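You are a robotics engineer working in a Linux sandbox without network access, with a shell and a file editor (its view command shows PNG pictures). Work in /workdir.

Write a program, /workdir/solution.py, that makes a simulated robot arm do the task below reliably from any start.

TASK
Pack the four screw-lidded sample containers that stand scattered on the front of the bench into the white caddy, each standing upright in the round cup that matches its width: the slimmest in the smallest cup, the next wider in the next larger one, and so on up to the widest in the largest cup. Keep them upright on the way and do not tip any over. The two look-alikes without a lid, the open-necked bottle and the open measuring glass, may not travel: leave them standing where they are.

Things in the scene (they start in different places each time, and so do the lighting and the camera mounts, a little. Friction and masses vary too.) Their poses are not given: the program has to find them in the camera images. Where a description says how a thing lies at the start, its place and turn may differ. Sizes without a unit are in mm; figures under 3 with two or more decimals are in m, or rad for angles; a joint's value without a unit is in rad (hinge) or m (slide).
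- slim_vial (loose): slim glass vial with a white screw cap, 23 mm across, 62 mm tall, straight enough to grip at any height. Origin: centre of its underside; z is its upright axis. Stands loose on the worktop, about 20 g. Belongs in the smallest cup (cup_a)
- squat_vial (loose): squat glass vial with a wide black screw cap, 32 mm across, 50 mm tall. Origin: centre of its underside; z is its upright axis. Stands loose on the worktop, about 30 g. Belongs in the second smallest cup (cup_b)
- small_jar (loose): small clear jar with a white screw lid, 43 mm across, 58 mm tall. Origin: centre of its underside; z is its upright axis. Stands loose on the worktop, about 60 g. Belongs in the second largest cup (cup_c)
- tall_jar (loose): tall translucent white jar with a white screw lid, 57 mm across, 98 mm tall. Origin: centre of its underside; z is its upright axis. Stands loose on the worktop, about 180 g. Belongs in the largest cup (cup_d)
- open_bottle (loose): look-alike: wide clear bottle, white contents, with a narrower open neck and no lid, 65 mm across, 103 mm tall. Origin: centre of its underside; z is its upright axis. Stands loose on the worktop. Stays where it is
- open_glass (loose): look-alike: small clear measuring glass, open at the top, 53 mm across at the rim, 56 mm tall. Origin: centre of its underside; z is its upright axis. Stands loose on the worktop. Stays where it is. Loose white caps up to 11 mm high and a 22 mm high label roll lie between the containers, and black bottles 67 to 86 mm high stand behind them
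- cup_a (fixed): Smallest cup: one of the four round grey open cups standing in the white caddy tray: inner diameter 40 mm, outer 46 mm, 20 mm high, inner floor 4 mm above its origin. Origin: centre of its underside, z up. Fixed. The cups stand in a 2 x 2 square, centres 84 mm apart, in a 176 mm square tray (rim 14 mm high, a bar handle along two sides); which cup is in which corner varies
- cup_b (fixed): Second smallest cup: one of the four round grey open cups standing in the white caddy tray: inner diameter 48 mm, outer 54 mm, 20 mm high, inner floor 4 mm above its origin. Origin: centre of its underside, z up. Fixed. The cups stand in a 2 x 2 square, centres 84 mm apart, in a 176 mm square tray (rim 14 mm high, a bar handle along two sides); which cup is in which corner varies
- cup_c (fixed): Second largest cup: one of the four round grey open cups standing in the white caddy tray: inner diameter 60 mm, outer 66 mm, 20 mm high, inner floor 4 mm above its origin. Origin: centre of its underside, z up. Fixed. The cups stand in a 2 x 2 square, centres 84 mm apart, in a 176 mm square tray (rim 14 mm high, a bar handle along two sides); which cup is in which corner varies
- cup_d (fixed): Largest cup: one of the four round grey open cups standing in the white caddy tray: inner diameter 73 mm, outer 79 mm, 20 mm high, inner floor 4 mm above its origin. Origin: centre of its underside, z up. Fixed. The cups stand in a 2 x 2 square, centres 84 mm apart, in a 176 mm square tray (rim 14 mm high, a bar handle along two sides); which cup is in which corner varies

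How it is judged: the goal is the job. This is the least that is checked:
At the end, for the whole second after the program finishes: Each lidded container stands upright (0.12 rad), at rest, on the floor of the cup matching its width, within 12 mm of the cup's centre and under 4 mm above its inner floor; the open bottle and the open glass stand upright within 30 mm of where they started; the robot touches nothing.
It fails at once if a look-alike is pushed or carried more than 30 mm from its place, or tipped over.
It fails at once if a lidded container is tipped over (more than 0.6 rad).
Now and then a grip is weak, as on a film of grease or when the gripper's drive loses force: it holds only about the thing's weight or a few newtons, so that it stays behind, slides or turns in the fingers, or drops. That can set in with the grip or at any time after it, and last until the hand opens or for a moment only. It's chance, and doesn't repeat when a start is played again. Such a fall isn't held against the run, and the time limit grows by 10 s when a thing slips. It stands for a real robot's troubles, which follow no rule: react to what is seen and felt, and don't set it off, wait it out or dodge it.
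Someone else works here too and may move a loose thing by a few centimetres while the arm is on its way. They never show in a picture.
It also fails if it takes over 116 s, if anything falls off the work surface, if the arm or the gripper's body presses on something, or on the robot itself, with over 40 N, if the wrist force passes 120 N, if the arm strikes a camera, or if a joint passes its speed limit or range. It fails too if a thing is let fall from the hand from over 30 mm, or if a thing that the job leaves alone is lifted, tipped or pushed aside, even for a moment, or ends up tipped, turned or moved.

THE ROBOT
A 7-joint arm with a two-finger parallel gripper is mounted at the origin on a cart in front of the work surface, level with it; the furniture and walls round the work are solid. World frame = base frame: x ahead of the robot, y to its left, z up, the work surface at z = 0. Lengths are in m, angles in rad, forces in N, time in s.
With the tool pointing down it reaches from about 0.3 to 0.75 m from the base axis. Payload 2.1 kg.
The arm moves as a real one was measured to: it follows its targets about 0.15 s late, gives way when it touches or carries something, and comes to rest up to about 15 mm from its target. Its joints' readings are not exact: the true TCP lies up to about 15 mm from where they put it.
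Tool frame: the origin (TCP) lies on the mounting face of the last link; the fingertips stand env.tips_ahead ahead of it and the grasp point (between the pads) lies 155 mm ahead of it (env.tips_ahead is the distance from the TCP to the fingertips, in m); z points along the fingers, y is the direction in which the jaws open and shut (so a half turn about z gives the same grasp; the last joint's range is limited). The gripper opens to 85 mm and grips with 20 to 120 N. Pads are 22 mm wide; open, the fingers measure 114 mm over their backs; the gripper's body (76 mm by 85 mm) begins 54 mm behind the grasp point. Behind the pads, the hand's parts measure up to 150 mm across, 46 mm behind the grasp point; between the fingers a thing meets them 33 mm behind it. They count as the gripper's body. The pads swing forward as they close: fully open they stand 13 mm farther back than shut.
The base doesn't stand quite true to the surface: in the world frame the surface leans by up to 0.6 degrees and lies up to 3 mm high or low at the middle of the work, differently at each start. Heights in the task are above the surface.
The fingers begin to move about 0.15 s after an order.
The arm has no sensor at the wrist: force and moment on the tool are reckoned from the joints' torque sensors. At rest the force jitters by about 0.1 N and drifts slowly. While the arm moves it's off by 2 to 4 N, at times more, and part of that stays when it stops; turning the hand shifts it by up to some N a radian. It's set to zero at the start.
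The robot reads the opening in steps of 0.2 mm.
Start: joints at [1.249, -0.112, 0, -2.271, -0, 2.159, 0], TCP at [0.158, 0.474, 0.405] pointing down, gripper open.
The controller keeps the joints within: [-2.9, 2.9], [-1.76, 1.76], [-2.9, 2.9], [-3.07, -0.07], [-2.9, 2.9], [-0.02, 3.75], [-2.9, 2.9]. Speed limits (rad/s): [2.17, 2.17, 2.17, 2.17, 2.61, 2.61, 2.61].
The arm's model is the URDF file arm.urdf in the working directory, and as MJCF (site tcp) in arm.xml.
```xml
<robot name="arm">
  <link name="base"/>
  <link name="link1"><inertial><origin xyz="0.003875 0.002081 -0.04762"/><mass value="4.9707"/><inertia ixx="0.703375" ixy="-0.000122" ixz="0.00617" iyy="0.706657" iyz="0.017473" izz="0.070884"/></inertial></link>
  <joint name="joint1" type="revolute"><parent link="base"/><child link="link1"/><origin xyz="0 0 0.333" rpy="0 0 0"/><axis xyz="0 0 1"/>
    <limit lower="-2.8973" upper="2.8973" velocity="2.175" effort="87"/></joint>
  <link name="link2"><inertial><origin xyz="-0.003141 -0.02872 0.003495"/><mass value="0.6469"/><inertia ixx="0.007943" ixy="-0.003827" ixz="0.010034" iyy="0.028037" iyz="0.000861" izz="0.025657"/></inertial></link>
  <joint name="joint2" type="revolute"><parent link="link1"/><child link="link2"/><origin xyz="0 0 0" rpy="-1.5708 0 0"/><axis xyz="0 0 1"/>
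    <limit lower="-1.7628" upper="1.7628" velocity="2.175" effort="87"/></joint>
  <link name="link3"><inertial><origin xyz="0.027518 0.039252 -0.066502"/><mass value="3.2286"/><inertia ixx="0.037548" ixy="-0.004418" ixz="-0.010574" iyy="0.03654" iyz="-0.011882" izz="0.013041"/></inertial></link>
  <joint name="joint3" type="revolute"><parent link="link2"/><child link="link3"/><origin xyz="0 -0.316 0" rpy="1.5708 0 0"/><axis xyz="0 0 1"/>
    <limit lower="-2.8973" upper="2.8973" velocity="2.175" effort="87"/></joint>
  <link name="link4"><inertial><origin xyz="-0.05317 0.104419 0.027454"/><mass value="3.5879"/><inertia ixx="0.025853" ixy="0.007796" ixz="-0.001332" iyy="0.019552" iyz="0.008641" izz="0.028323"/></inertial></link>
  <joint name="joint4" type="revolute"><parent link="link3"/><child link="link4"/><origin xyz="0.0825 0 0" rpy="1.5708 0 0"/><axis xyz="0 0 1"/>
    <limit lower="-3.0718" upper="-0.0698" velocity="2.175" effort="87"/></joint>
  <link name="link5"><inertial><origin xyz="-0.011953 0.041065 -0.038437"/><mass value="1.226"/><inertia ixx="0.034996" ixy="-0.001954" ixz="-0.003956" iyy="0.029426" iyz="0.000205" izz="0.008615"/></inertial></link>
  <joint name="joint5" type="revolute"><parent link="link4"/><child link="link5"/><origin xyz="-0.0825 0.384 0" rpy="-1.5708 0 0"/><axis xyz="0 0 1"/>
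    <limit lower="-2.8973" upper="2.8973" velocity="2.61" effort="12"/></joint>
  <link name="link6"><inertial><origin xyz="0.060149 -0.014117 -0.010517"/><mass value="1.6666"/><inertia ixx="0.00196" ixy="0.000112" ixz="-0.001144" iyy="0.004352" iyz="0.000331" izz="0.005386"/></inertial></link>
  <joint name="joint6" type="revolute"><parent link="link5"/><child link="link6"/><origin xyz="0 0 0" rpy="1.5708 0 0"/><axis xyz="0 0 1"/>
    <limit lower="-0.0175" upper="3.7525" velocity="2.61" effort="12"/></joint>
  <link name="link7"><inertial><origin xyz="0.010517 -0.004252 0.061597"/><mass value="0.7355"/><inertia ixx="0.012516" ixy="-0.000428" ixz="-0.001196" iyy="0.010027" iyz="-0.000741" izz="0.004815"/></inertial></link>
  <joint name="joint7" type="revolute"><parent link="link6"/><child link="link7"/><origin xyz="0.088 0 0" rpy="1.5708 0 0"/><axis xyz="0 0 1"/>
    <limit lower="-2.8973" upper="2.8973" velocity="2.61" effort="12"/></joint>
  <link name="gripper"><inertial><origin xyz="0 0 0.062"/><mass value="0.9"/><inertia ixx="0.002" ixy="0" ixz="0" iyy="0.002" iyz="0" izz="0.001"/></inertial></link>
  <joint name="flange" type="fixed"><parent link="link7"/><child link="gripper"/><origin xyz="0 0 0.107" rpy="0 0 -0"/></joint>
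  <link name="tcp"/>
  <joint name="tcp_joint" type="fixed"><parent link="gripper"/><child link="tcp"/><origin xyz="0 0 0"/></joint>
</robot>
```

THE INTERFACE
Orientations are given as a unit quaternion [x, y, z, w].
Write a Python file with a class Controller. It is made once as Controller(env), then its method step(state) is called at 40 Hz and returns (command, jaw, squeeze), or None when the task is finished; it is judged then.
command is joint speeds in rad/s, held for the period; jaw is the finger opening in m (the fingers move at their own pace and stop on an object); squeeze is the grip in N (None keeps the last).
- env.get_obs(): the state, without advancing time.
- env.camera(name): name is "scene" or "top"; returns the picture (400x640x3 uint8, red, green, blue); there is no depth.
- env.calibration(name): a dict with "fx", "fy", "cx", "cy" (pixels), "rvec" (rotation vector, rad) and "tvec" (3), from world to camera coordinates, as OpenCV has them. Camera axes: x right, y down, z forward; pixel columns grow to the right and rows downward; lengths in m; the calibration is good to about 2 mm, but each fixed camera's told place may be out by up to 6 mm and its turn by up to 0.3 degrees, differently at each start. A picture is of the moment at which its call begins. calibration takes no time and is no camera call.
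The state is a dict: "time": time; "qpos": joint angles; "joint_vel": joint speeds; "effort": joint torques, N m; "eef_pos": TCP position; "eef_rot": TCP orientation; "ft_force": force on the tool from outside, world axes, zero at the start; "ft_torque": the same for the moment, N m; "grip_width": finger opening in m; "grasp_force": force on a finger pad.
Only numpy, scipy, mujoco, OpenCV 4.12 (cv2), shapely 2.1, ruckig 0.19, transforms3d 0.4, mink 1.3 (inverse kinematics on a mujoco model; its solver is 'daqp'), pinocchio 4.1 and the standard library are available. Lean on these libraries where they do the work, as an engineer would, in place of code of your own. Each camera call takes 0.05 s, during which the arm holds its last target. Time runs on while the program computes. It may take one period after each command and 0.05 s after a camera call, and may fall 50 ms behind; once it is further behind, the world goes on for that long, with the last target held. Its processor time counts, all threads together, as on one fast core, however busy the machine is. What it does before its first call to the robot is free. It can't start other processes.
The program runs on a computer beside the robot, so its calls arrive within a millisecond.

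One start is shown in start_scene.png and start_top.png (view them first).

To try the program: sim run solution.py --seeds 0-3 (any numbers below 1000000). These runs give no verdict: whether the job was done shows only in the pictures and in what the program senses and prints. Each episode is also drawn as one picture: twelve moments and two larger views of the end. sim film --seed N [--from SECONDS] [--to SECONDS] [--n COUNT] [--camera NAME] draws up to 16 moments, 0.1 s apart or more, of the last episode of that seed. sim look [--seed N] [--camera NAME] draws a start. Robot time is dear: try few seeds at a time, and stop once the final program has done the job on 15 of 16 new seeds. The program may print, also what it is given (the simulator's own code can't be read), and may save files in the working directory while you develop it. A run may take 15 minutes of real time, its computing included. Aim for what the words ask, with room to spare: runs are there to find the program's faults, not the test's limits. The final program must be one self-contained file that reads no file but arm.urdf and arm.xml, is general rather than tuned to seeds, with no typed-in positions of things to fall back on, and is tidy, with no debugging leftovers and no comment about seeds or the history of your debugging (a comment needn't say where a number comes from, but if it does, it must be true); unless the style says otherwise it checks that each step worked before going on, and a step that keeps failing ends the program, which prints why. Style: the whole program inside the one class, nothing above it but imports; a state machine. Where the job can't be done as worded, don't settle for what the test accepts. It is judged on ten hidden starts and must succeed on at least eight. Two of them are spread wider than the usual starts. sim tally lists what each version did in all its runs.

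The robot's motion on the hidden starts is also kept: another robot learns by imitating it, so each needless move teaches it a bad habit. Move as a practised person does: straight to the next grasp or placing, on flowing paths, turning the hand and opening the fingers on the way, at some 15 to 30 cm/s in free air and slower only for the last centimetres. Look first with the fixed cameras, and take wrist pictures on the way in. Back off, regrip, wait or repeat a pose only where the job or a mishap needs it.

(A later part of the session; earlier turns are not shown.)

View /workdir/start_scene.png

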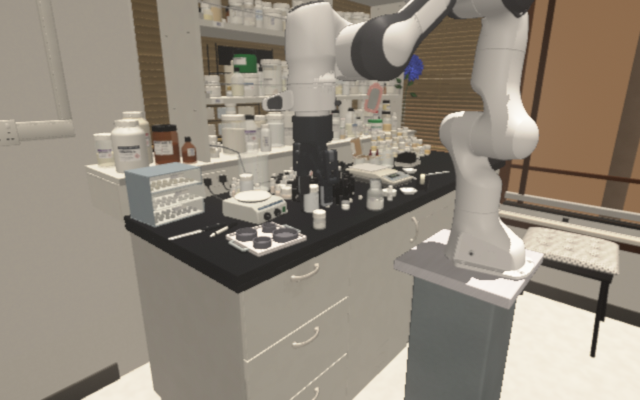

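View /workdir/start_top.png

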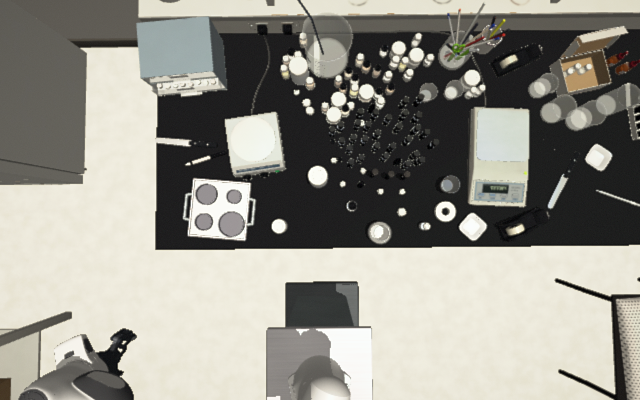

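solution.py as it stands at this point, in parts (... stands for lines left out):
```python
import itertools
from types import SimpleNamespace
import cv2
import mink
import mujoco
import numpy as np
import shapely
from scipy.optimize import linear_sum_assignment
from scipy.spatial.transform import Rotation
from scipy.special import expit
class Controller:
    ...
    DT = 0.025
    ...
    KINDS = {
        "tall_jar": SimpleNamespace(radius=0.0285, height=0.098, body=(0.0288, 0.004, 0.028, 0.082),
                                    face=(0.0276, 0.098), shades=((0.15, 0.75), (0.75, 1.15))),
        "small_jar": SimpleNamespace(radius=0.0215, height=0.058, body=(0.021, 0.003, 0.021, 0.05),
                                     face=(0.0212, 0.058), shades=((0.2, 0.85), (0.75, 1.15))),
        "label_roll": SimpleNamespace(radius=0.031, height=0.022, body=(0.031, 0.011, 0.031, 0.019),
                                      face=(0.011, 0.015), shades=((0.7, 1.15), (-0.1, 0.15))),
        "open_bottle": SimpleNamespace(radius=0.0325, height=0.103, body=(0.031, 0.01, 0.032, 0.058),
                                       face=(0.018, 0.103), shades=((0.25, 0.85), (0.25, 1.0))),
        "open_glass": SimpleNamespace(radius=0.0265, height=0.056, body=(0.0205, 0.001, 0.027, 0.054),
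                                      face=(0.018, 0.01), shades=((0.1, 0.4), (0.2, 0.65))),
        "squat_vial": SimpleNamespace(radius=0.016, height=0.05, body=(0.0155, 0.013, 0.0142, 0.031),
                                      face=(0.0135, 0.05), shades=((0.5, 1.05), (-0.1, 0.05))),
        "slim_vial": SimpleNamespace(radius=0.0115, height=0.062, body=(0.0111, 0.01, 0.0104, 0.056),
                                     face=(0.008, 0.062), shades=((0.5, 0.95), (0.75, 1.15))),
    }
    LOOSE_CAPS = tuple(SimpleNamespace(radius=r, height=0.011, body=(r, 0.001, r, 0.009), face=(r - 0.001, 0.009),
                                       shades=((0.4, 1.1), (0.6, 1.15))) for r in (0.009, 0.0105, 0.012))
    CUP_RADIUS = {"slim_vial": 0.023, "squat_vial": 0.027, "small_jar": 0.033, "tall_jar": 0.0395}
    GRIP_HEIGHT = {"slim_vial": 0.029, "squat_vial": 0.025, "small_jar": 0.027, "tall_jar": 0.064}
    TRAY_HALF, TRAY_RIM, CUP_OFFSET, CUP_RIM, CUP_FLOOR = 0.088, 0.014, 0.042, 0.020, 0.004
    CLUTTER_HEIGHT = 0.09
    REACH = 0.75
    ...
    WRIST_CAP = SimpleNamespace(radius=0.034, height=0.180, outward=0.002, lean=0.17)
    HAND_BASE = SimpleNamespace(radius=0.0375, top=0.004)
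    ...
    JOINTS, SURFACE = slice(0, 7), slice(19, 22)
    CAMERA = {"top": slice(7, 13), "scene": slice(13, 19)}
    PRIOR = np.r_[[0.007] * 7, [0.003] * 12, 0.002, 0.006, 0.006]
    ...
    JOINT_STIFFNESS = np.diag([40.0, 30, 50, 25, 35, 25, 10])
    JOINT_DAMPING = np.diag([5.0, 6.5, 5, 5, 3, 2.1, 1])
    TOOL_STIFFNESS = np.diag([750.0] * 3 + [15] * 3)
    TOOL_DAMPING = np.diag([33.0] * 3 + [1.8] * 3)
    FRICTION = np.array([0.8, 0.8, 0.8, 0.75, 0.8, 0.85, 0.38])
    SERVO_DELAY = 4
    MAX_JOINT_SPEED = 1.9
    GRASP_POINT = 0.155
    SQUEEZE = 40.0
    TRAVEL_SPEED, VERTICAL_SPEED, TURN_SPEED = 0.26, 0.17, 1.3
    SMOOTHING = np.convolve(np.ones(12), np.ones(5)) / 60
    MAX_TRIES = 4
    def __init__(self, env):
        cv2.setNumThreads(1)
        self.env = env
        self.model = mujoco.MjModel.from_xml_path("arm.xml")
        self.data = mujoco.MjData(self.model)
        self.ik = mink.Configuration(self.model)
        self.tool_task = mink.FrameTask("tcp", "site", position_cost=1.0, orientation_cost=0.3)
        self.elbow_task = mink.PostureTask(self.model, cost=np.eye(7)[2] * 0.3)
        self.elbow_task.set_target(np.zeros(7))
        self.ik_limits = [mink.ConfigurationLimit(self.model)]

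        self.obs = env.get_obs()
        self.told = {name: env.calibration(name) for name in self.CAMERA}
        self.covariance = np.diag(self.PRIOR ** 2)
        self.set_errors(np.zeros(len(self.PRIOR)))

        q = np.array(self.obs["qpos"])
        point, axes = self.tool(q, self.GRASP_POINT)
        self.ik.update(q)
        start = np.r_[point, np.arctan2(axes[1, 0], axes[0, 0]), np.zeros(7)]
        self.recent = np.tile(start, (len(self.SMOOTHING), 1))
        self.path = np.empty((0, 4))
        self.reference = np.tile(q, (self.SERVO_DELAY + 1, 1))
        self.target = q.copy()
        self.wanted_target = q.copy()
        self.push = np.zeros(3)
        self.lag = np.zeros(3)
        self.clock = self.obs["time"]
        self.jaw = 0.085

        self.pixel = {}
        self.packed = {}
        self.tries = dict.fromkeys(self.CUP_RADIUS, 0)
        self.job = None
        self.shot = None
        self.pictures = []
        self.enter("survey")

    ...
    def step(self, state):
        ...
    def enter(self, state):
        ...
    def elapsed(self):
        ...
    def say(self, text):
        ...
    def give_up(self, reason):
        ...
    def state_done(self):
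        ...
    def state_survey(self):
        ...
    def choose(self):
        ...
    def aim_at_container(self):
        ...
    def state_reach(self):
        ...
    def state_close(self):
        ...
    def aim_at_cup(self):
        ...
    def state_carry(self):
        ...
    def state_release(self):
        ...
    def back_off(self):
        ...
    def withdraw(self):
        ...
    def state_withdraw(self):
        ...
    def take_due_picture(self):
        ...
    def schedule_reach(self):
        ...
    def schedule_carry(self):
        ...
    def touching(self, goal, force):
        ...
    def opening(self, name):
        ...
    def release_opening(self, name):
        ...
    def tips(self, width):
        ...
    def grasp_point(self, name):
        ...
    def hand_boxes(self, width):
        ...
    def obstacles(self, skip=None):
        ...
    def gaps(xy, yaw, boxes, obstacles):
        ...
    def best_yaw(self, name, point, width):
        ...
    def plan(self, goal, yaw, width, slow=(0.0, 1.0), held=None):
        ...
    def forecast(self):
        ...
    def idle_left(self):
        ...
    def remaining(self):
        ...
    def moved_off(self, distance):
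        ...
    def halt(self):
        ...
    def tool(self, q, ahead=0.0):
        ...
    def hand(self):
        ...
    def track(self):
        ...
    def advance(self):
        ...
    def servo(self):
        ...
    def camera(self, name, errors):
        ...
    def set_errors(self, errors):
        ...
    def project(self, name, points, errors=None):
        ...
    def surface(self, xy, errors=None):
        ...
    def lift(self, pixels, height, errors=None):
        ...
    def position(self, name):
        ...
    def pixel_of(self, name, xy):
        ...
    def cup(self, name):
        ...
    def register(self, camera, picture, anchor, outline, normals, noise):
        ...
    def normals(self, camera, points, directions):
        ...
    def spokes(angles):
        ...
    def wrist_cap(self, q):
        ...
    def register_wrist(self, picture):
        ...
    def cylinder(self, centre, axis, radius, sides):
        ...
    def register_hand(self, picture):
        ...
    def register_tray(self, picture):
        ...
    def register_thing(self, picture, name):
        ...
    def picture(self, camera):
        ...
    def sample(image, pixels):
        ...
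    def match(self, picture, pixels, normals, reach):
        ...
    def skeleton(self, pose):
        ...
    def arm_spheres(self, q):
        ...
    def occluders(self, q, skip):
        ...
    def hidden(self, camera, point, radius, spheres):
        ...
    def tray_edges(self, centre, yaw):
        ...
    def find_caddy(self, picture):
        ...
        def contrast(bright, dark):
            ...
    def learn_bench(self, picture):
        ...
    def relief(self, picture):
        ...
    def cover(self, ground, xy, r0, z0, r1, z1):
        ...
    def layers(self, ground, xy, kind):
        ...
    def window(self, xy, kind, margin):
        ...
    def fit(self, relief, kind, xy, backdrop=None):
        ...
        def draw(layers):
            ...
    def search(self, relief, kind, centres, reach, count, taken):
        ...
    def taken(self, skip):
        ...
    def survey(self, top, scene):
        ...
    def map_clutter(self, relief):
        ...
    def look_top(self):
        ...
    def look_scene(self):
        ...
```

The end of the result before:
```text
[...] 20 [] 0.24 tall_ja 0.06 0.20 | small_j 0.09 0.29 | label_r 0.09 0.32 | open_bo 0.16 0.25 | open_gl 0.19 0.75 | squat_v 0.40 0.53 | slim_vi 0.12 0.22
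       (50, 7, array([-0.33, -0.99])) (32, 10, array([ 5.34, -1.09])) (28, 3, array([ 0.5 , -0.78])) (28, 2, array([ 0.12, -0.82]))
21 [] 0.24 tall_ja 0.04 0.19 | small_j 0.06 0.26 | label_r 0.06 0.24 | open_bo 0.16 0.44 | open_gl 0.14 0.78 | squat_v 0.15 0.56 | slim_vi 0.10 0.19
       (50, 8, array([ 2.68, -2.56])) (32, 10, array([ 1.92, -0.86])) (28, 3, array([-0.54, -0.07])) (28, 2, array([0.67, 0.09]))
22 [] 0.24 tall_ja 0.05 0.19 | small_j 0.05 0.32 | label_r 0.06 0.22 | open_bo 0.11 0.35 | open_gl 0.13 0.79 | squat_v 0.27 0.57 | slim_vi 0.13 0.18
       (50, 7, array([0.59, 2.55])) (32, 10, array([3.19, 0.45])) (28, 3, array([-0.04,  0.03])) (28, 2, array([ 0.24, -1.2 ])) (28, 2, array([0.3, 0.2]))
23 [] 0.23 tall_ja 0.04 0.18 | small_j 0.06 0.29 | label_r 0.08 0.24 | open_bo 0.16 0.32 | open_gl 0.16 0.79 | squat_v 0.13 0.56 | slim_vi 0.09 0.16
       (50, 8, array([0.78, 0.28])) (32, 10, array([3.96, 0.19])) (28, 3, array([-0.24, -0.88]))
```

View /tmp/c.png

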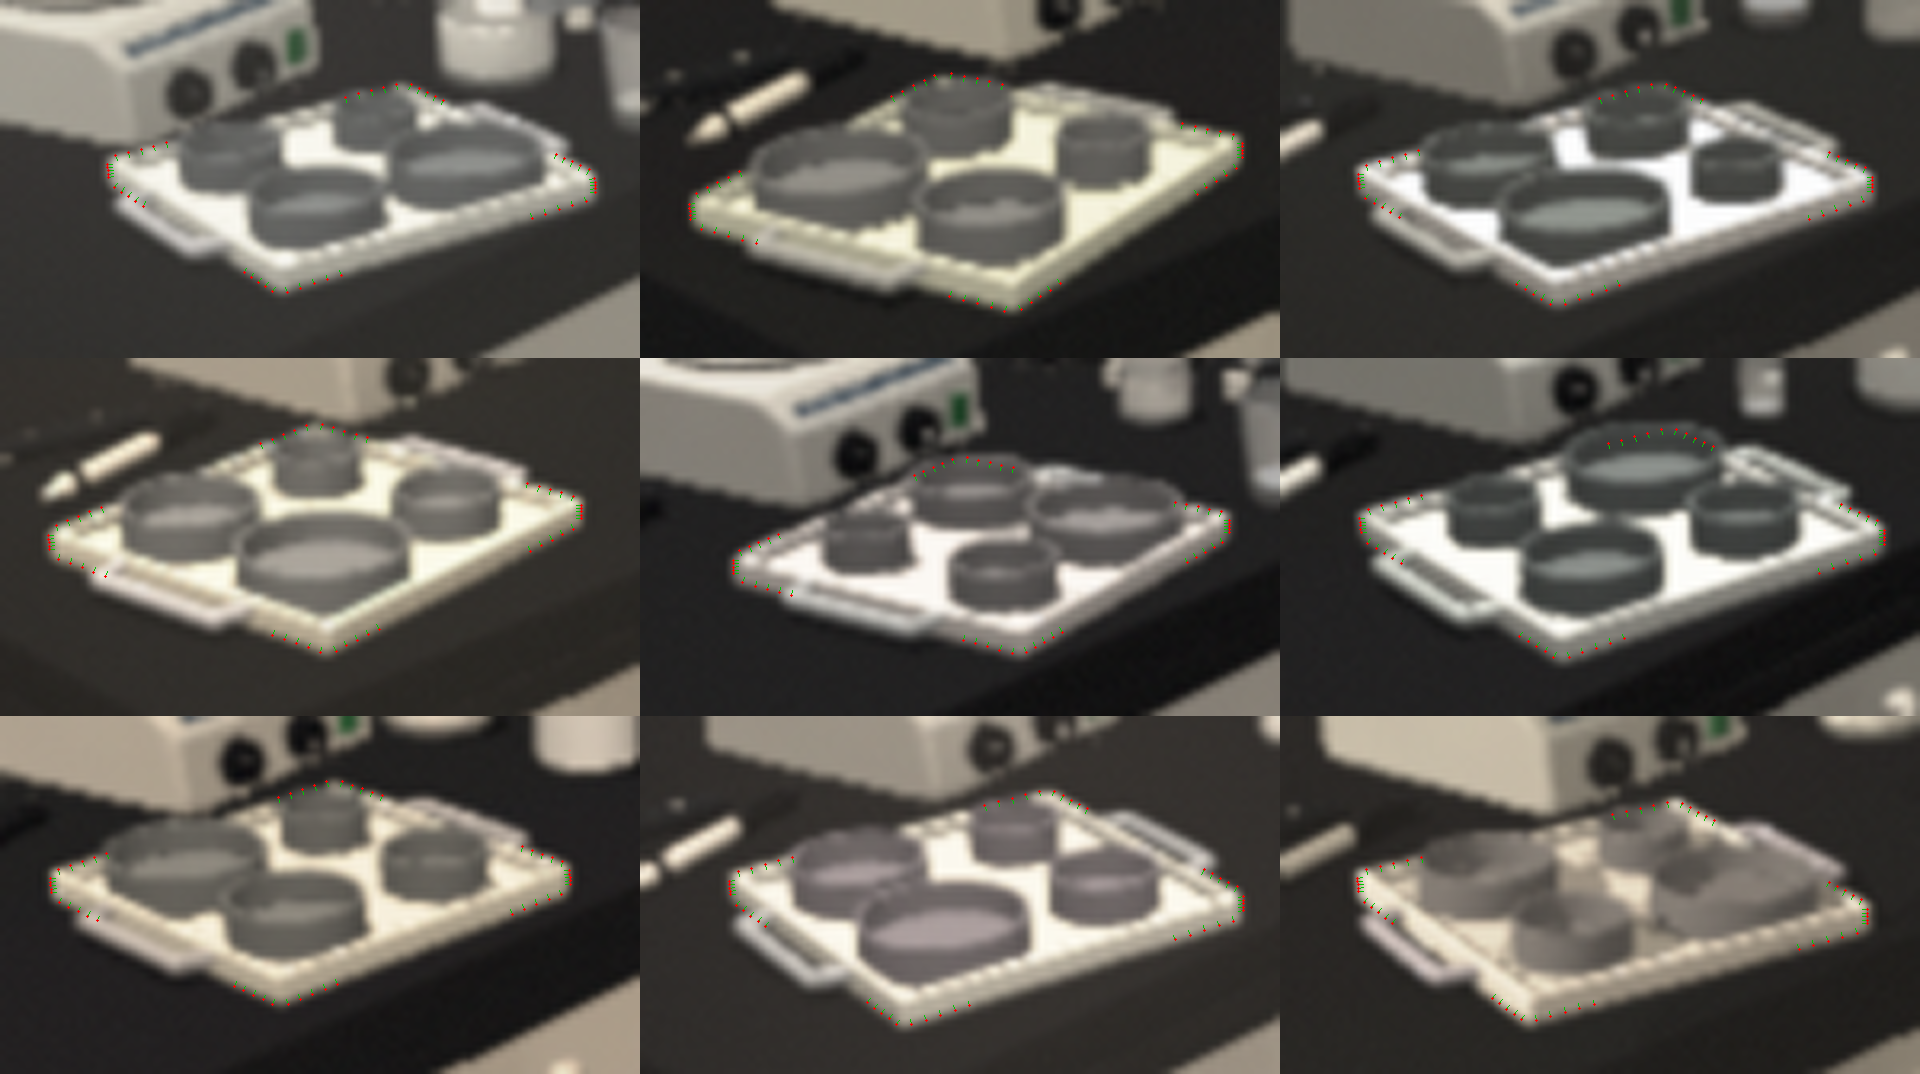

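```bash
cd /workdir; mkdir -p logs; cat > tail.txt <<'E'


import pickle, time as _t, hashlib
Base = Controller
class Rec:
    def __init__(s, env, D): s.env=env; s.D=D; s.tips_ahead=env.tips_ahead; s.c=None
    def get_obs(s): return s.env.get_obs()
    def calibration(s,n): r=s.env.calibration(n); s.D['c'+n]=r; return r
    def camera(s,n):
        o=s.env.get_obs(); im=s.env.camera(n); c=s.c
        s.D['shots'].append(dict(cam=n,obs=o,im=im,state=c.state,job=c.job,errors=c.errors.copy(),pixel=dict(c.pixel),packed=dict(c.packed))); return im
class Controller(Base):
    def __init__(s, env):
        s.D={'shots':[],'log':[],'say':[]}; r=Rec(env,s.D); Base.__init__(s,r); r.c=s
    def say(s,t): s.D['say'].append((s.obs['time'],t)); Base.say(s,t)
    def step(s,st):
        t=_t.process_time()
        try: r=Base.step(s,st)
        except Exception:
            import traceback; traceback.print_exc(); r=None
        s.D['log'].append(dict(obs=st,state=s.state,job=s.job,hand=s.hand(),lag=s.lag.copy(),push=s.push.copy(),cmd=r,cpu=_t.process_time()-t,errors=s.errors.copy(),goal=getattr(s,'goal',None)))
        if r is None or st['time']>112:
            s.D['cup_pixel']=s.cup_pixel; s.D['pixel']=s.pixel; s.D['tray']=(s.tray_pixel,s.tray_yaw)
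            k=hashlib.md5(np.array(s.D['ctop']['tvec']).tobytes()).hexdigest()[:6]; print('log',k); pickle.dump(s.D,open(f'/workdir/logs/{k}_{_t.time_ns()}.pkl','wb')); return None
        return r
E
cat > dev.sh <<'E'
cat solution.py tail.txt > dev.py; sim run dev.py --seeds $1 | tee /tmp/out.txt
python - <<'P'
import re,glob,os
seed=None
for l in open('/tmp/out.txt'):
    m=re.match(r'seed (\d+):',l)
    if m: seed=m.group(1)
    m=re.match(r'\s+log (\w+)',l)
    if m:
        for f in glob.glob(f'logs/{m.group(1)}_*.pkl'): os.rename(f,f'logs/run_{seed}.pkl')
P
E
sed -i 's/        self.shot = None$/        self.shot = None\n        self.baseline = None/' solution.py; bash dev.sh 0-1
```

```text
seed 0: ran (27.8 s, 0.25 s of it while the program computed)
  peaks (forces smoothed over 0.04 s; joint_speed as a share of its limit): {'wrist_N': 11.47, 'joint_speed': 0.55}
  printed:
      0.0 s  fetching squat_vial
      6.1 s  set squat_vial down 8.4 mm above the expected floor
      6.3 s  fetching slim_vial
      8.1 s  squat_vial in cup: misfit 0.30 off [2.55859282 2.82051065]
     10.8 s  squat_vial in cup: misfit 0.30 off [2.55469971 2.82810668]
     11.7 s  set slim_vial down 9.4 mm above the expected floor
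     11.9 s  fetching tall_jar
     13.7 s  squat_vial in cup: misfit 0.30 off [2.56620134 2.83969855]
     13.7 s  slim_vial in cup: misfit 0.63 off [1.90213434 0.76684569]
     17.2 s  squat_vial in cup: misfit 0.30 off [2.57403383 2.84525103]
     17.2 s  slim_vial in cup: misfit 0.56 off [2.0003358  0.77965762]
     18.1 s  set tall_jar down 9.3 mm above the expected floor
     18.3 s  fetching small_jar
     20.2 s  squat_vial in cup: misfit 0.30 off [2.5614146  2.83902211]
     20.2 s  slim_vial in cup: misfit 0.55 off [1.93778134 0.79774785]
     25.0 s  set small_jar down 8.7 mm above the expected floor
     26.4 s  tall_jar in cup: misfit 0.24 off [1.36144777 0.13783209]
     26.4 s  small_jar in cup: misfit 0.27 off [-0.82615909  3.27998753]
     26.4 s  squat_vial in cup: misfit 0.30 off [2.5621053  2.85390355]
     26.4 s  slim_vial in cup: misfit 0.56 off [2.00780671 0.75871832]
    log 7e87f4
seed 1: ran (30.85 s, 0.25 s of it while the program computed)
  peaks (forces smoothed over 0.04 s; joint_speed as a share of its limit): {'wrist_N': 9.76, 'joint_speed': 0.54}
  printed:
      0.0 s  fetching slim_vial
      6.7 s  set slim_vial down 5.4 mm above the expected floor
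      6.9 s  fetching tall_jar
      8.8 s  slim_vial in cup: misfit 0.36 off [1.64121161 0.37536179]
     13.6 s  set tall_jar down 5.7 mm above the expected floor
     13.8 s  fetching small_jar
     15.8 s  tall_jar in cup: misfit 0.14 off [-0.50866743  1.93586138]
     15.8 s  slim_vial in cup: misfit 0.36 off [1.63337312 0.41624319]
     19.1 s  tall_jar in cup: misfit 0.29 off [-0.4146239   1.97290204]
     20.1 s  set small_jar down 6.9 mm above the expected floor
     20.4 s  fetching squat_vial
     22.9 s  tall_jar in cup: misfit 0.15 off [-0.52717954  1.80396665]
     22.9 s  small_jar in cup: misfit 0.12 off [-6.0239715   4.39743416]
     22.9 s  slim_vial in cup: misfit 0.38 off [1.62400561 0.42096116]
     28.1 s  set squat_vial down 5.3 mm above the expected floor
     29.4 s  tall_jar in cup: misfit 0.14 off [-0.50607772  1.83871096]
     29.4 s  squat_vial in cup: misfit 0.22 off [-0.31281193 -3.73720645]
    log b7efc6
seed 0 drawn, picture: /workdir/pics/film_28_0.png
seed 1 drawn, picture: /workdir/pics/film_28_1.png
2 run
```

View /workdir/pics/film_28_1.png

```bash
cd /workdir; cat > tl.py <<'E'
import pickle,sys,numpy as np
np.set_printoptions(precision=1,suppress=True,linewidth=220,floatmode='fixed')
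D=pickle.load(open(f'logs/run_{sys.argv[1]}.pkl','rb')); L=D['log']; a,b=map(float,sys.argv[2:4]); k=int(sys.argv[4]) if len(sys.argv)>4 else 2
for i in range(1,len(L),k):
    l=L[i]; o=l['obs']
    if a<=o['time']<=b:
        v=np.linalg.norm(o['eef_pos']-L[i-1]['obs']['eef_pos'])/(o['time']-L[i-1]['obs']['time'])
        print(f"{o['time']:.2f} {l['state'][:6]:6s}",l['hand']*1000,f'v{v*100:.0f}','lag',l['lag']*1000,'push',l['push'],'F',o['ft_force'],f"w{o['grip_width']*1000:.1f} g{o['grasp_force']:.1f} cpu{l['cpu']*1000:.0f}")
E
python tl.py 1 0 10.5 3
```

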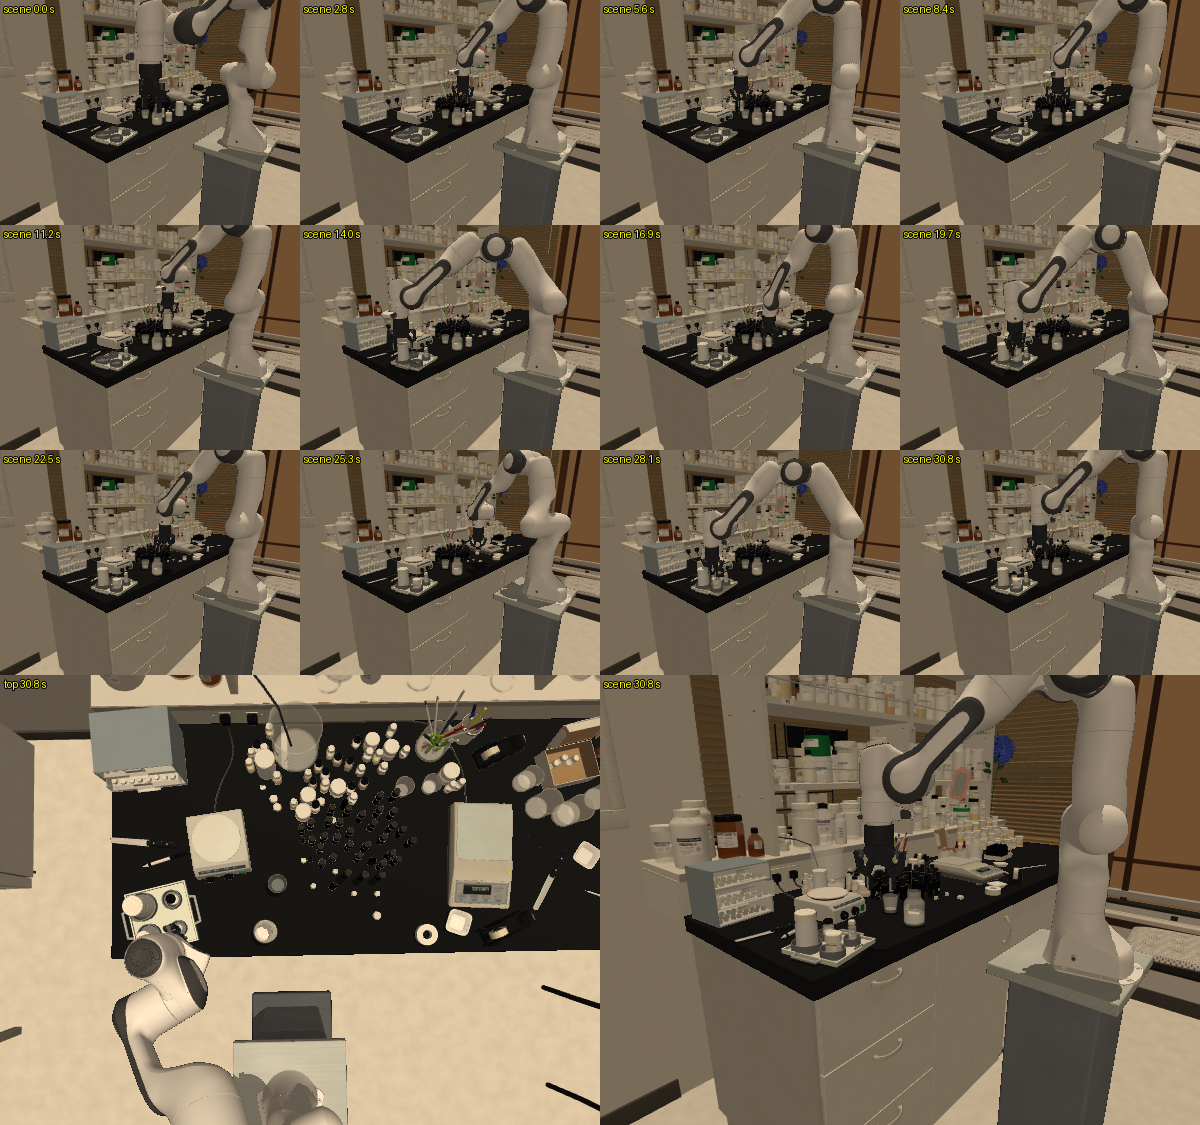

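```text
0.38 reach  [155.5 473.2 246.6] v0 lag [-0.0 -0.0 -0.0] push [-0.0 -0.0 -0.0] F [-0.1  0.0 -0.0] w85.5 g0.0 cpu1
0.45 reach  [155.5 473.2 246.5] v0 lag [ 0.8 -0.7  0.1] push [ 0.0 -0.0  0.0] F [-0.6  0.6  0.6] w85.5 g0.0 cpu0
0.53 reach  [157.5 471.1 245.5] v7 lag [ 2.0 -2.4  0.6] push [ 0.2 -0.2  0.0] F [-1.7  2.0  0.9] w85.1 g0.0 cpu0
0.60 reach  [163.9 463.8 243.1] v16 lag [ 1.6 -2.8  1.8] push [ 0.4 -0.6  0.2] F [-0.6  2.0 -0.4] w76.1 g0.0 cpu0
0.68 reach  [173.9 451.5 240.0] v24 lag [ 0.1 -2.2  2.6] push [ 0.5 -0.8  0.5] F [-0.3  2.6 -0.1] w65.9 g0.0 cpu0
0.75 reach  [186.1 435.4 236.8] v29 lag [-1.7 -0.9  2.5] push [ 0.4 -1.0  0.8] F [-0.5  2.1 -1.0] w57.3 g0.0 cpu0
0.82 reach  [197.9 418.0 233.4] v28 lag [-2.9  0.5  2.1] push [ 0.1 -1.0  1.0] F [ 0.9  2.0 -0.4] w56.9 g0.0 cpu0
0.90 reach  [208.3 401.6 230.2] v26 lag [-2.7  1.0  1.4] push [-0.2 -0.9  1.2] F [0.7 2.1 0.7] w56.9 g0.0 cpu0
0.97 reach  [217.9 385.9 226.9] v25 lag [-1.8  0.8  0.8] push [-0.5 -0.8  1.3] F [0.4 1.9 0.7] w56.9 g0.0 cpu0
1.05 reach  [227.6 370.2 223.4] v25 lag [-1.0  0.5  0.5] push [-0.6 -0.7  1.4] F [0.5 0.7 0.5] w56.9 g0.0 cpu0
1.12 reach  [237.6 354.4 219.5] v26 lag [-0.4  0.3  0.5] push [-0.7 -0.7  1.4] F [ 1.7  2.1 -0.2] w56.9 g0.0 cpu1
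1.20 reach  [248.0 338.4 215.6] v26 lag [-0.3  0.4  0.6] push [-0.7 -0.7  1.5] F [0.6 2.1 0.8] w56.9 g0.0 cpu0
1.27 reach  [258.6 322.3 211.7] v26 lag [-0.4  0.5  0.6] push [-0.7 -0.6  1.6] F [1.1 2.1 0.2] w56.9 g0.0 cpu0
1.35 reach  [269.2 306.3 207.8] v26 lag [-0.4  0.6  0.7] push [-0.8 -0.5  1.6] F [0.8 1.3 0.3] w56.9 g0.0 cpu0
1.43 reach  [279.7 290.3 204.0] v26 lag [-0.4  0.6  0.6] push [-0.8 -0.5  1.7] F [ 1.3  2.5 -0.0] w56.9 g0.0 cpu0
1.50 reach  [290.1 274.9 200.4] v26 lag [-0.3  0.7  0.6] push [-0.9 -0.4  1.8] F [1.1 1.9 0.4] w56.9 g0.0 cpu20
1.62 reach  [307.8 247.7 193.9] v27 lag [-0.4  1.2  0.6] push [-0.9 -0.3  1.8] F [ 2.7  0.7 -0.4] w56.9 g0.0 cpu1
1.70 reach  [317.2 232.9 190.7] v24 lag [0.8 0.0 0.0] push [-0.9 -0.2  1.9] F [ 1.0  2.5 -0.0] w56.9 g0.0 cpu1
1.77 reach  [327.3 217.3 187.6] v26 lag [ 1.3 -0.6 -0.5] push [-0.7 -0.3  1.8] F [ 0.5  2.8 -0.3] w56.9 g0.0 cpu1
1.85 reach  [338.1 200.7 184.3] v27 lag [ 1.0 -0.1 -0.7] push [-0.6 -0.3  1.8] F [ 0.9  2.8 -0.1] w56.9 g0.0 cpu0
1.93 reach  [349.1 183.8 180.8] v27 lag [ 0.6  0.7 -0.5] push [-0.5 -0.3  1.7] F [2.2 2.8 0.9] w56.9 g0.0 cpu0
2.00 reach  [359.7 167.5 177.2] v26 lag [ 0.7  1.2 -0.0] push [-0.4 -0.2  1.7] F [1.8 2.8 1.0] w56.9 g0.0 cpu4
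2.12 reach  [377.5 140.2 171.6] v26 lag [0.7 1.7 0.3] push [-0.4  0.0  1.7] F [ 2.3  0.7 -0.1] w56.9 g0.0 cpu0
2.20 reach  [387.1 125.6 168.5] v23 lag [1.6 0.2 0.2] push [-0.2  0.1  1.7] F [ 1.6  3.1 -1.1] w56.9 g0.0 cpu0
2.27 reach  [397.6 110.6 165.6] v25 lag [ 1.7 -0.9 -0.2] push [-0.0  0.0  1.7] F [1.6 3.9 0.3] w56.9 g0.0 cpu0
2.35 reach  [408.6  94.4 162.7] v27 lag [ 1.3 -0.8 -0.6] push [ 0.1 -0.1  1.7] F [ 2.4  4.0 -0.5] w56.9 g0.0 cpu0
2.42 reach  [419.6  77.7 159.7] v27 lag [ 0.8 -0.3 -0.7] push [ 0.3 -0.1  1.6] F [1.5 3.8 0.4] w56.9 g0.0 cpu0
2.50 reach  [430.5  61.2 156.5] v27 lag [ 0.5  0.2 -0.7] push [ 0.3 -0.1  1.5] F [ 1.1  3.8 -0.6] w56.9 g0.0 cpu0
2.58 reach  [441.2  45.1 153.2] v26 lag [ 0.4  0.2 -0.7] push [ 0.4 -0.1  1.4] F [ 1.8  4.3 -0.2] w56.9 g0.0 cpu0
2.65 reach  [451.8  29.3 149.6] v26 lag [ 0.3  0.1 -0.7] push [ 0.4 -0.1  1.3] F [2.0 3.7 0.7] w56.9 g0.0 cpu0
2.73 reach  [462.2  13.8 145.0] v26 lag [ 0.3 -0.1 -0.9] push [ 0.4 -0.1  1.2] F [ 1.4  4.0 -0.3] w56.9 g0.0 cpu0
2.80 reach  [472.3  -1.3 138.9] v26 lag [ 0.3 -0.3 -0.9] push [ 0.5 -0.1  1.1] F [1.9 4.9 0.0] w56.9 g0.0 cpu1
2.92 reach  [487.5 -26.9 125.7] v26 lag [ 0.2 -0.4 -0.5] push [ 0.5 -0.1  1.1] F [ 0.8  5.1 -0.1] w56.9 g0.0 cpu1
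3.05 reach  [502.9 -49.8 111.0] v24 lag [0.2 0.5 0.1] push [ 0.5 -0.1  1.1] F [3.2 3.6 0.5] w56.9 g0.0 cpu1
3.12 reach  [510.0 -59.9 102.0] v19 lag [-0.3  1.0 -0.6] push [ 0.5 -0.0  1.0] F [3.2 3.4 0.4] w56.9 g0.0 cpu1
3.20 reach  [514.4 -65.4  91.9] v16 lag [-0.5  0.5 -1.0] push [0.5 0.1 0.9] F [3.4 3.0 1.0] w56.9 g0.0 cpu0
3.27 reach  [515.9 -67.0  80.9] v15 lag [-0.2 -0.2 -0.4] push [0.4 0.1 0.9] F [3.2 3.3 0.2] w56.9 g0.0 cpu1
3.35 reach  [515.7 -66.9  70.9] v13 lag [ 0.2 -0.7  0.2] push [0.4 0.0 0.9] F [ 1.6  4.3 -0.2] w56.9 g0.0 cpu0
3.42 reach  [515.6 -66.9  62.7] v10 lag [ 0.3 -0.8  0.6] push [ 0.5 -0.1  0.9] F [2.0 5.1 0.1] w56.9 g0.0 cpu0
3.50 reach  [515.5 -66.9  56.4] v8 lag [ 0.4 -0.8  0.6] push [ 0.5 -0.2  1.0] F [ 3.0  4.9 -0.7] w56.9 g0.0 cpu0
3.58 close  [515.4 -66.9  51.7] v6 lag [ 0.5 -0.8  0.5] push [ 0.6 -0.3  1.1] F [ 3.5  5.3 -0.2] w56.9 g0.0 cpu1
3.65 close  [515.3 -66.9  48.5] v4 lag [ 0.6 -0.8  0.3] push [ 0.6 -0.4  1.1] F [ 2.9  4.7 -0.7] w56.9 g0.0 cpu0
3.73 close  [515.2 -66.9  46.8] v2 lag [ 0.7 -0.8  0.1] push [ 0.7 -0.5  1.1] F [ 2.9  4.9 -1.1] w56.9 g0.0 cpu0
3.80 close  [515.2 -66.9  46.5] v0 lag [ 0.7 -0.9 -0.2] push [ 0.8 -0.5  1.1] F [ 3.1  5.2 -0.8] w47.6 g0.0 cpu0
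3.88 close  [515.2 -66.9  46.5] v0 lag [ 0.7 -0.8 -0.2] push [ 0.9 -0.6  1.1] F [ 2.7  5.3 -0.7] w36.3 g0.0 cpu0
3.95 close  [515.2 -66.9  46.5] v0 lag [ 0.7 -0.9 -0.2] push [ 0.9 -0.7  1.0] F [ 2.7  5.1 -0.7] w24.9 g0.0 cpu1
4.03 carry  [515.6 -66.9  46.9] v0 lag [ 0.2 -0.8 -0.6] push [ 1.0 -0.8  1.0] F [ 2.9  4.7 -1.1] w21.1 g39.8 cpu1
4.10 carry  [515.7 -66.9  46.9] v0 lag [ 0.2 -0.8 -0.3] push [ 1.0 -0.9  0.9] F [ 2.5  5.2 -1.5] w21.1 g39.8 cpu1
4.17 carry  [515.9 -67.0  47.6] v2 lag [-0.0 -0.8  1.2] push [ 1.0 -1.0  1.0] F [ 2.3  5.2 -2.4] w21.1 g39.8 cpu0
4.25 carry  [516.2 -67.0  51.3] v7 lag [-0.3 -0.7  2.8] push [ 1.0 -1.1  1.3] F [ 1.9  4.5 -3.0] w21.1 g39.8 cpu1
4.33 carry  [516.5 -67.0  59.1] v12 lag [-0.7 -0.7  3.5] push [ 0.9 -1.2  1.6] F [ 1.4  4.8 -2.6] w21.1 g39.8 cpu1
4.40 carry  [516.7 -67.0  70.8] v17 lag [-0.9 -0.2  3.2] push [ 0.8 -1.2  1.9] F [ 1.9  3.7 -2.2] w21.1 g39.8 cpu1
4.47 carry  [516.7 -65.6  85.0] v20 lag [-1.2  1.3  1.7] push [ 0.7 -1.1  2.2] F [ 1.9  1.7 -1.2] w21.1 g39.8 cpu1
4.55 carry  [516.4 -60.1  99.3] v21 lag [-1.6  2.2  0.1] push [ 0.5 -0.9  2.3] F [ 2.8  3.3 -0.9] w21.1 g39.8 cpu1
4.62 carry  [515.6 -50.0 112.8] v23 lag [-2.0  2.0 -0.6] push [ 0.3 -0.7  2.2] F [ 2.6  1.9 -0.2] w21.1 g39.8 cpu1
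4.70 carry  [514.1 -35.9 125.4] v26 lag [-1.9  0.8 -0.5] push [ 0.1 -0.5  2.1] F [ 2.3  3.2 -1.0] w21.1 g39.8 cpu1
4.78 carry  [512.1 -20.2 137.7] v27 lag [-1.5 -0.9 -0.1] push [-0.1 -0.6  2.1] F [2.5 4.7 0.2] w21.1 g39.8 cpu1
4.85 carry  [510.0  -5.4 149.9] v25 lag [-1.0 -1.7  0.5] push [-0.2 -0.7  2.1] F [3.2 3.2 0.6] w21.1 g39.8 cpu0
4.92 carry  [507.6   8.6 161.2] v24 lag [-0.3 -1.1  0.5] push [-0.2 -0.9  2.2] F [ 2.0  3.1 -0.5] w21.1 g39.8 cpu1
5.00 carry  [505.3  23.5 169.9] v23 lag [ 0.3 -0.2  0.2] push [-0.2 -0.9  2.2] F [1.8 2.5 0.6] w21.1 g39.8 cpu1
5.08 carry  [503.0  40.2 175.2] v24 lag [0.6 0.3 0.2] push [-0.2 -0.9  2.3] F [2.1 3.1 0.3] w21.1 g39.8 cpu0
5.15 carry  [500.9  58.6 177.1] v26 lag [0.6 0.4 0.4] push [-0.1 -0.9  2.3] F [2.8 4.1 1.5] w21.1 g39.8 cpu1
5.22 carry  [498.2  78.1 176.5] v27 lag [1.2 0.0 0.5] push [ 0.0 -0.9  2.3] F [2.8 5.0 0.2] w21.1 g39.8 cpu1
5.30 carry  [495.8  97.3 174.6] v26 lag [ 1.4 -0.3  0.2] push [ 0.2 -0.9  2.4] F [1.9 4.1 0.6] w21.1 g39.8 cpu1
5.38 carry  [493.9 115.8 171.1] v25 lag [ 1.3 -0.1 -0.4] push [ 0.3 -0.9  2.4] F [2.3 4.0 0.6] w21.1 g39.8 cpu1
5.45 carry  [492.1 133.7 165.8] v25 lag [ 1.0  0.2 -1.0] push [ 0.4 -0.9  2.3] F [1.9 3.2 0.8] w21.1 g39.8 cpu1
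5.53 carry  [490.4 151.4 158.8] v26 lag [ 0.7  0.6 -1.0] push [ 0.5 -0.8  2.2] F [2.8 4.4 0.4] w21.1 g39.8 cpu1
5.60 carry  [488.6 169.1 151.2] v26 lag [ 0.4  0.8 -0.7] push [ 0.6 -0.8  2.1] F [ 0.7  4.9 -0.4] w21.1 g39.8 cpu1
5.67 carry  [486.8 187.1 143.8] v26 lag [ 0.3  0.8 -0.6] push [ 0.6 -0.7  2.0] F [2.4 5.0 0.1] w21.1 g39.8 cpu0
5.80 carry  [483.5 217.9 131.7] v27 lag [ 0.2 -0.0 -0.6] push [ 0.6 -0.6  1.9] F [ 2.8  4.1 -0.4] w21.1 g39.8 cpu0
5.88 carry  [481.3 235.4 124.5] v24 lag [ 0.4  0.5 -0.6] push [ 0.7 -0.6  1.9] F [ 1.9  4.6 -0.4] w21.1 g39.8 cpu0
5.95 carry  [479.6 252.1 117.8] v25 lag [ 0.0  1.5 -1.0] push [ 0.7 -0.5  1.8] F [ 1.6  4.6 -0.3] w21.1 g39.8 cpu5
6.08 carry  [476.3 282.2 105.6] v26 lag [ 0.1 -0.4 -1.4] push [ 0.7 -0.4  1.6] F [2.9 6.3 0.4] w21.1 g39.8 cpu1
6.15 carry  [474.4 296.0  97.1] v20 lag [ 0.6 -1.7 -1.8] push [ 0.7 -0.6  1.4] F [1.4 6.8 0.3] w21.1 g39.8 cpu1
6.22 carry  [473.6 303.6  87.4] v15 lag [ 0.5 -1.4 -1.1] push [ 0.8 -0.8  1.3] F [ 1.4  6.9 -0.1] w21.1 g39.8 cpu0
6.30 carry  [473.4 305.9  78.1] v12 lag [ 0.3 -0.1  0.0] push [ 0.9 -0.8  1.2] F [ 1.1  6.8 -0.8] w21.1 g39.8 cpu0
6.38 carry  [473.6 305.3  70.7] v9 lag [0.1 1.1 0.8] push [ 0.9 -0.8  1.3] F [ 1.4  4.8 -1.1] w21.1 g39.8 cpu1
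6.45 carry  [473.6 305.1  65.9] v5 lag [0.0 1.3 0.9] push [ 0.9 -0.6  1.4] F [ 1.7  5.8 -0.2] w21.1 g39.8 cpu0
6.53 carry  [473.7 305.2  63.1] v3 lag [-0.1  1.2  0.2] push [ 0.9 -0.5  1.4] F [2.9 4.9 0.2] w21.1 g39.8 cpu0
6.60 carry  [473.8 305.2  60.5] v4 lag [-0.1  1.2 -0.6] push [ 0.9 -0.3  1.4] F [3.3 5.3 0.2] w21.1 g39.8 cpu0
6.67 carry  [473.8 305.2  57.5] v4 lag [-0.2  1.2 -1.0] push [ 0.8 -0.2  1.3] F [3.0 5.4 0.7] w21.1 g39.8 cpu0
6.75 releas [474.9 305.9  57.0] v1 lag [-1.2  0.5 -3.8] push [ 0.7 -0.1  1.1] F [ 1.2  4.4 10.0] w21.1 g41.2 cpu0
6.83 releas [475.2 306.1  57.3] v0 lag [-1.6  0.3 -0.4] push [ 0.6 -0.1  1.0] F [3.3 6.3 1.5] w21.1 g39.8 cpu1
6.90 releas [475.3 306.2  56.3] v2 lag [-1.7  0.2  0.6] push [ 0.4 -0.1  1.0] F [ 2.9  5.5 -0.0] w27.2 g0.0 cpu1
6.97 reach  [475.0 306.0  55.7] v0 lag [-1.4  0.4  1.2] push [ 0.2 -0.0  1.2] F [3.1 5.6 0.4] w38.2 g0.0 cpu1
7.05 reach  [475.0 306.0  55.7] v0 lag [-1.4  0.4  1.5] push [0.1 0.0 1.3] F [3.3 5.3 0.1] w45.0 g0.0 cpu1
7.12 reach  [474.7 305.8  56.8] v3 lag [-1.1  0.6  2.6] push [-0.1  0.1  1.6] F [ 2.8  5.2 -0.6] w45.0 g0.0 cpu1
7.20 reach  [474.4 305.8  61.4] v8 lag [-0.7  0.6  3.3] push [-0.2  0.2  1.9] F [ 2.4  4.7 -1.7] w45.0 g0.0 cpu1
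7.28 reach  [474.2 305.8  70.1] v13 lag [-0.6  0.2  2.9] push [-0.3  0.2  2.2] F [ 2.5  4.9 -1.5] w45.0 g0.0 cpu1
7.35 reach  [474.1 304.4  81.6] v16 lag [-0.6 -1.7  1.4] push [-0.3  0.1  2.5] F [ 2.2  6.1 -0.2] w45.0 g0.0 cpu1
7.42 reach  [473.9 298.0  92.7] v18 lag [-0.6 -3.3 -0.5] push [-0.4 -0.2  2.5] F [1.6 6.9 0.5] w45.0 g0.0 cpu1
7.50 reach  [473.5 285.2 100.7] v22 lag [-0.5 -3.1 -1.4] push [-0.5 -0.6  2.3] F [2.0 7.8 1.1] w45.0 g0.0 cpu1
7.58 reach  [472.9 266.6 105.5] v27 lag [-0.5 -1.5 -0.9] push [-0.5 -0.8  2.2] F [2.3 6.3 0.9] w45.0 g0.0 cpu0
7.65 reach  [472.2 245.1 108.9] v29 lag [-0.3  1.1  0.1] push [-0.6 -0.8  2.2] F [ 3.0  4.0 -0.3] w45.0 g0.0 cpu1
7.72 reach  [471.8 224.8 112.6] v27 lag [-0.5  2.4  0.9] push [-0.6 -0.5  2.2] F [3.3 4.7 0.5] w54.5 g0.0 cpu0
7.80 reach  [471.5 206.2 116.9] v25 lag [-0.7  2.0  1.0] push [-0.7 -0.3  2.4] F [2.7 5.1 0.2] w65.4 g0.0 cpu1
7.88 reach  [470.9 188.3 121.4] v25 lag [-0.7  1.0  0.9] push [-0.8 -0.1  2.5] F [ 3.2  5.3 -0.6] w75.8 g0.0 cpu1
7.95 reach  [470.1 170.2 126.0] v25 lag [-0.5  0.1  0.6] push [-0.8 -0.1  2.5] F [3.6 4.5 0.8] w84.4 g0.0 cpu2
8.03 reach  [469.4 151.5 130.2] v26 lag [-0.3 -0.3  0.2] push [-0.9 -0.1  2.6] F [2.7 5.4 0.2] w84.9 g0.0 cpu1
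8.10 reach  [468.8 132.2 133.3] v26 lag [-0.2 -0.2 -0.2] push [-0.9 -0.2  2.6] F [2.4 5.2 0.7] w84.9 g0.0 cpu1
8.18 reach  [468.0 112.6 134.9] v27 lag [-0.1  0.1 -0.2] push [-0.9 -0.2  2.6] F [3.2 5.2 0.9] w84.9 g0.0 cpu1
8.25 reach  [467.0  92.7 135.3] v27 lag [0.4 0.5 0.1] push [-0.9 -0.1  2.6] F [1.3 6.0 0.1] w84.9 g0.0 cpu1
8.32 reach  [466.2  73.1 135.0] v26 lag [0.7 0.7 0.4] push [-0.8 -0.0  2.6] F [2.9 4.9 0.2] w84.9 g0.0 cpu1
8.40 reach  [465.6  53.6 134.8] v26 lag [0.7 0.7 0.6] push [-0.7  0.0  2.7] F [ 2.4  5.7 -0.3] w84.9 g0.0 cpu1
8.47 reach  [465.0  34.3 134.9] v26 lag [0.7 0.5 0.6] push [-0.7  0.1  2.7] F [2.4 5.3 0.3] w84.9 g0.0 cpu1
8.55 reach  [464.4  15.0 135.0] v26 lag [0.7 0.3 0.3] push [-0.6  0.2  2.8] F [2.1 5.1 0.7] w84.9 g0.0 cpu1
8.62 reach  [463.9  -4.4 135.1] v26 lag [0.6 0.2 0.1] push [-0.5  0.2  2.8] F [2.0 6.0 0.7] w84.9 g0.0 cpu1
8.70 reach  [463.2 -23.7 135.0] v26 lag [ 0.7  0.1 -0.2] push [-0.4  0.2  2.8] F [ 2.5  4.5 -0.0] w84.9 g0.0 cpu1
8.78 reach  [462.0 -43.1 134.9] v26 lag [ 1.4 -0.0 -0.7] push [-0.3  0.2  2.7] F [ 2.6  5.7 -0.4] w84.9 g0.0 cpu1
8.90 reach  [459.9 -75.6 134.5] v26 lag [ 2.4 -0.1 -1.3] push [-0.1  0.2  2.6] F [1.9 6.0 0.2] w84.9 g0.0 cpu1
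8.97 reach  [459.1 -95.1 134.2] v25 lag [ 2.6 -0.1 -1.6] push [0.2 0.2 2.4] F [ 1.8  5.0 -0.6] w84.9 g0.0 cpu1
9.05 reach  [ 458.8 -112.7  133.6] v24 lag [ 2.3 -1.8 -1.7] push [0.5 0.1 2.2] F [3.2 5.4 0.0] w84.9 g0.0 cpu7
9.18 reach  [ 458.9 -145.6  132.5] v27 lag [ 1.4 -0.7 -2.1] push [ 0.6 -0.1  2.0] F [2.8 2.6 0.5] w84.9 g0.0 cpu1
9.25 reach  [ 458.6 -162.4  130.2] v20 lag [ 1.3  0.6 -2.9] push [ 0.8 -0.1  1.7] F [2.3 3.4 1.2] w84.9 g0.0 cpu1
9.32 reach  [ 459.1 -173.4  124.1] v15 lag [ 0.5  0.8 -2.7] push [0.9 0.0 1.4] F [1.9 4.0 1.7] w84.9 g0.0 cpu1
9.40 reach  [ 459.3 -178.8  114.8] v14 lag [ 0.1  0.3 -1.4] push [0.9 0.1 1.2] F [1.6 3.2 0.2] w84.9 g0.0 cpu1
9.47 reach  [ 459.8 -179.8  104.4] v14 lag [-0.4 -0.5 -0.1] push [0.9 0.1 1.1] F [3.1 3.4 0.2] w84.9 g0.0 cpu1
9.55 reach  [ 460.0 -179.6   95.0] v12 lag [-0.7 -0.7  1.0] push [ 0.8 -0.0  1.2] F [2.6 4.7 0.1] w84.9 g0.0 cpu1
9.62 reach  [ 460.2 -179.7   87.9] v8 lag [-0.9 -0.6  1.3] push [ 0.7 -0.1  1.4] F [2.7 4.3 0.9] w84.9 g0.0 cpu1
9.70 reach  [ 460.4 -179.8   83.0] v6 lag [-1.1 -0.5  0.8] push [ 0.6 -0.2  1.5] F [2.9 4.6 0.9] w84.9 g0.0 cpu1
9.78 close  [ 460.4 -179.8   79.7] v4 lag [-1.1 -0.5  0.2] push [ 0.5 -0.2  1.5] F [1.5 4.4 1.1] w84.9 g0.0 cpu1
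9.85 close  [ 460.4 -179.8   77.8] v2 lag [-1.0 -0.5 -0.3] push [ 0.4 -0.3  1.5] F [1.5 4.0 0.8] w84.9 g0.0 cpu0
9.93 close  [ 460.3 -179.7   77.2] v0 lag [-0.9 -0.6 -0.6] push [ 0.3 -0.3  1.5] F [1.1 4.2 0.5] w79.4 g0.0 cpu0
10.00 close  [ 460.3 -179.8   77.2] v0 lag [-0.9 -0.5 -0.7] push [ 0.2 -0.4  1.4] F [1.2 4.0 0.2] w69.4 g0.0 cpu1
10.07 close  [ 460.3 -179.7   77.2] v0 lag [-0.9 -0.6 -0.7] push [ 0.1 -0.5  1.3] F [1.4 4.0 0.5] w58.6 g0.0 cpu1
10.15 carry  [ 460.9 -180.0   78.2] v2 lag [-1.5 -0.3 -1.7] push [-0.1 -0.5  1.1] F [ 2.1  4.6 -0.0] w52.9 g43.2 cpu1
10.22 carry  [ 460.4 -179.8   77.7] v1 lag [-1.0 -0.5 -1.1] push [-0.2 -0.5  1.0] F [1.5 3.6 4.0] w52.9 g43.8 cpu0
10.30 carry  [ 460.3 -179.8   77.9] v0 lag [-0.9 -0.5  0.0] push [-0.3 -0.6  0.9] F [ 2.7  3.5 -1.8] w52.9 g43.2 cpu1
10.38 carry  [ 459.2 -179.4   79.3] v3 lag [ 0.1 -0.9  2.9] push [-0.3 -0.7  1.1] F [ 2.6  3.5 -2.9] w52.9 g43.2 cpu1
10.45 carry  [ 458.4 -179.1   84.3] v9 lag [ 0.9 -1.3  5.3] push [-0.3 -0.8  1.5] F [ 2.8  4.2 -2.9] w52.9 g43.2 cpu1
```

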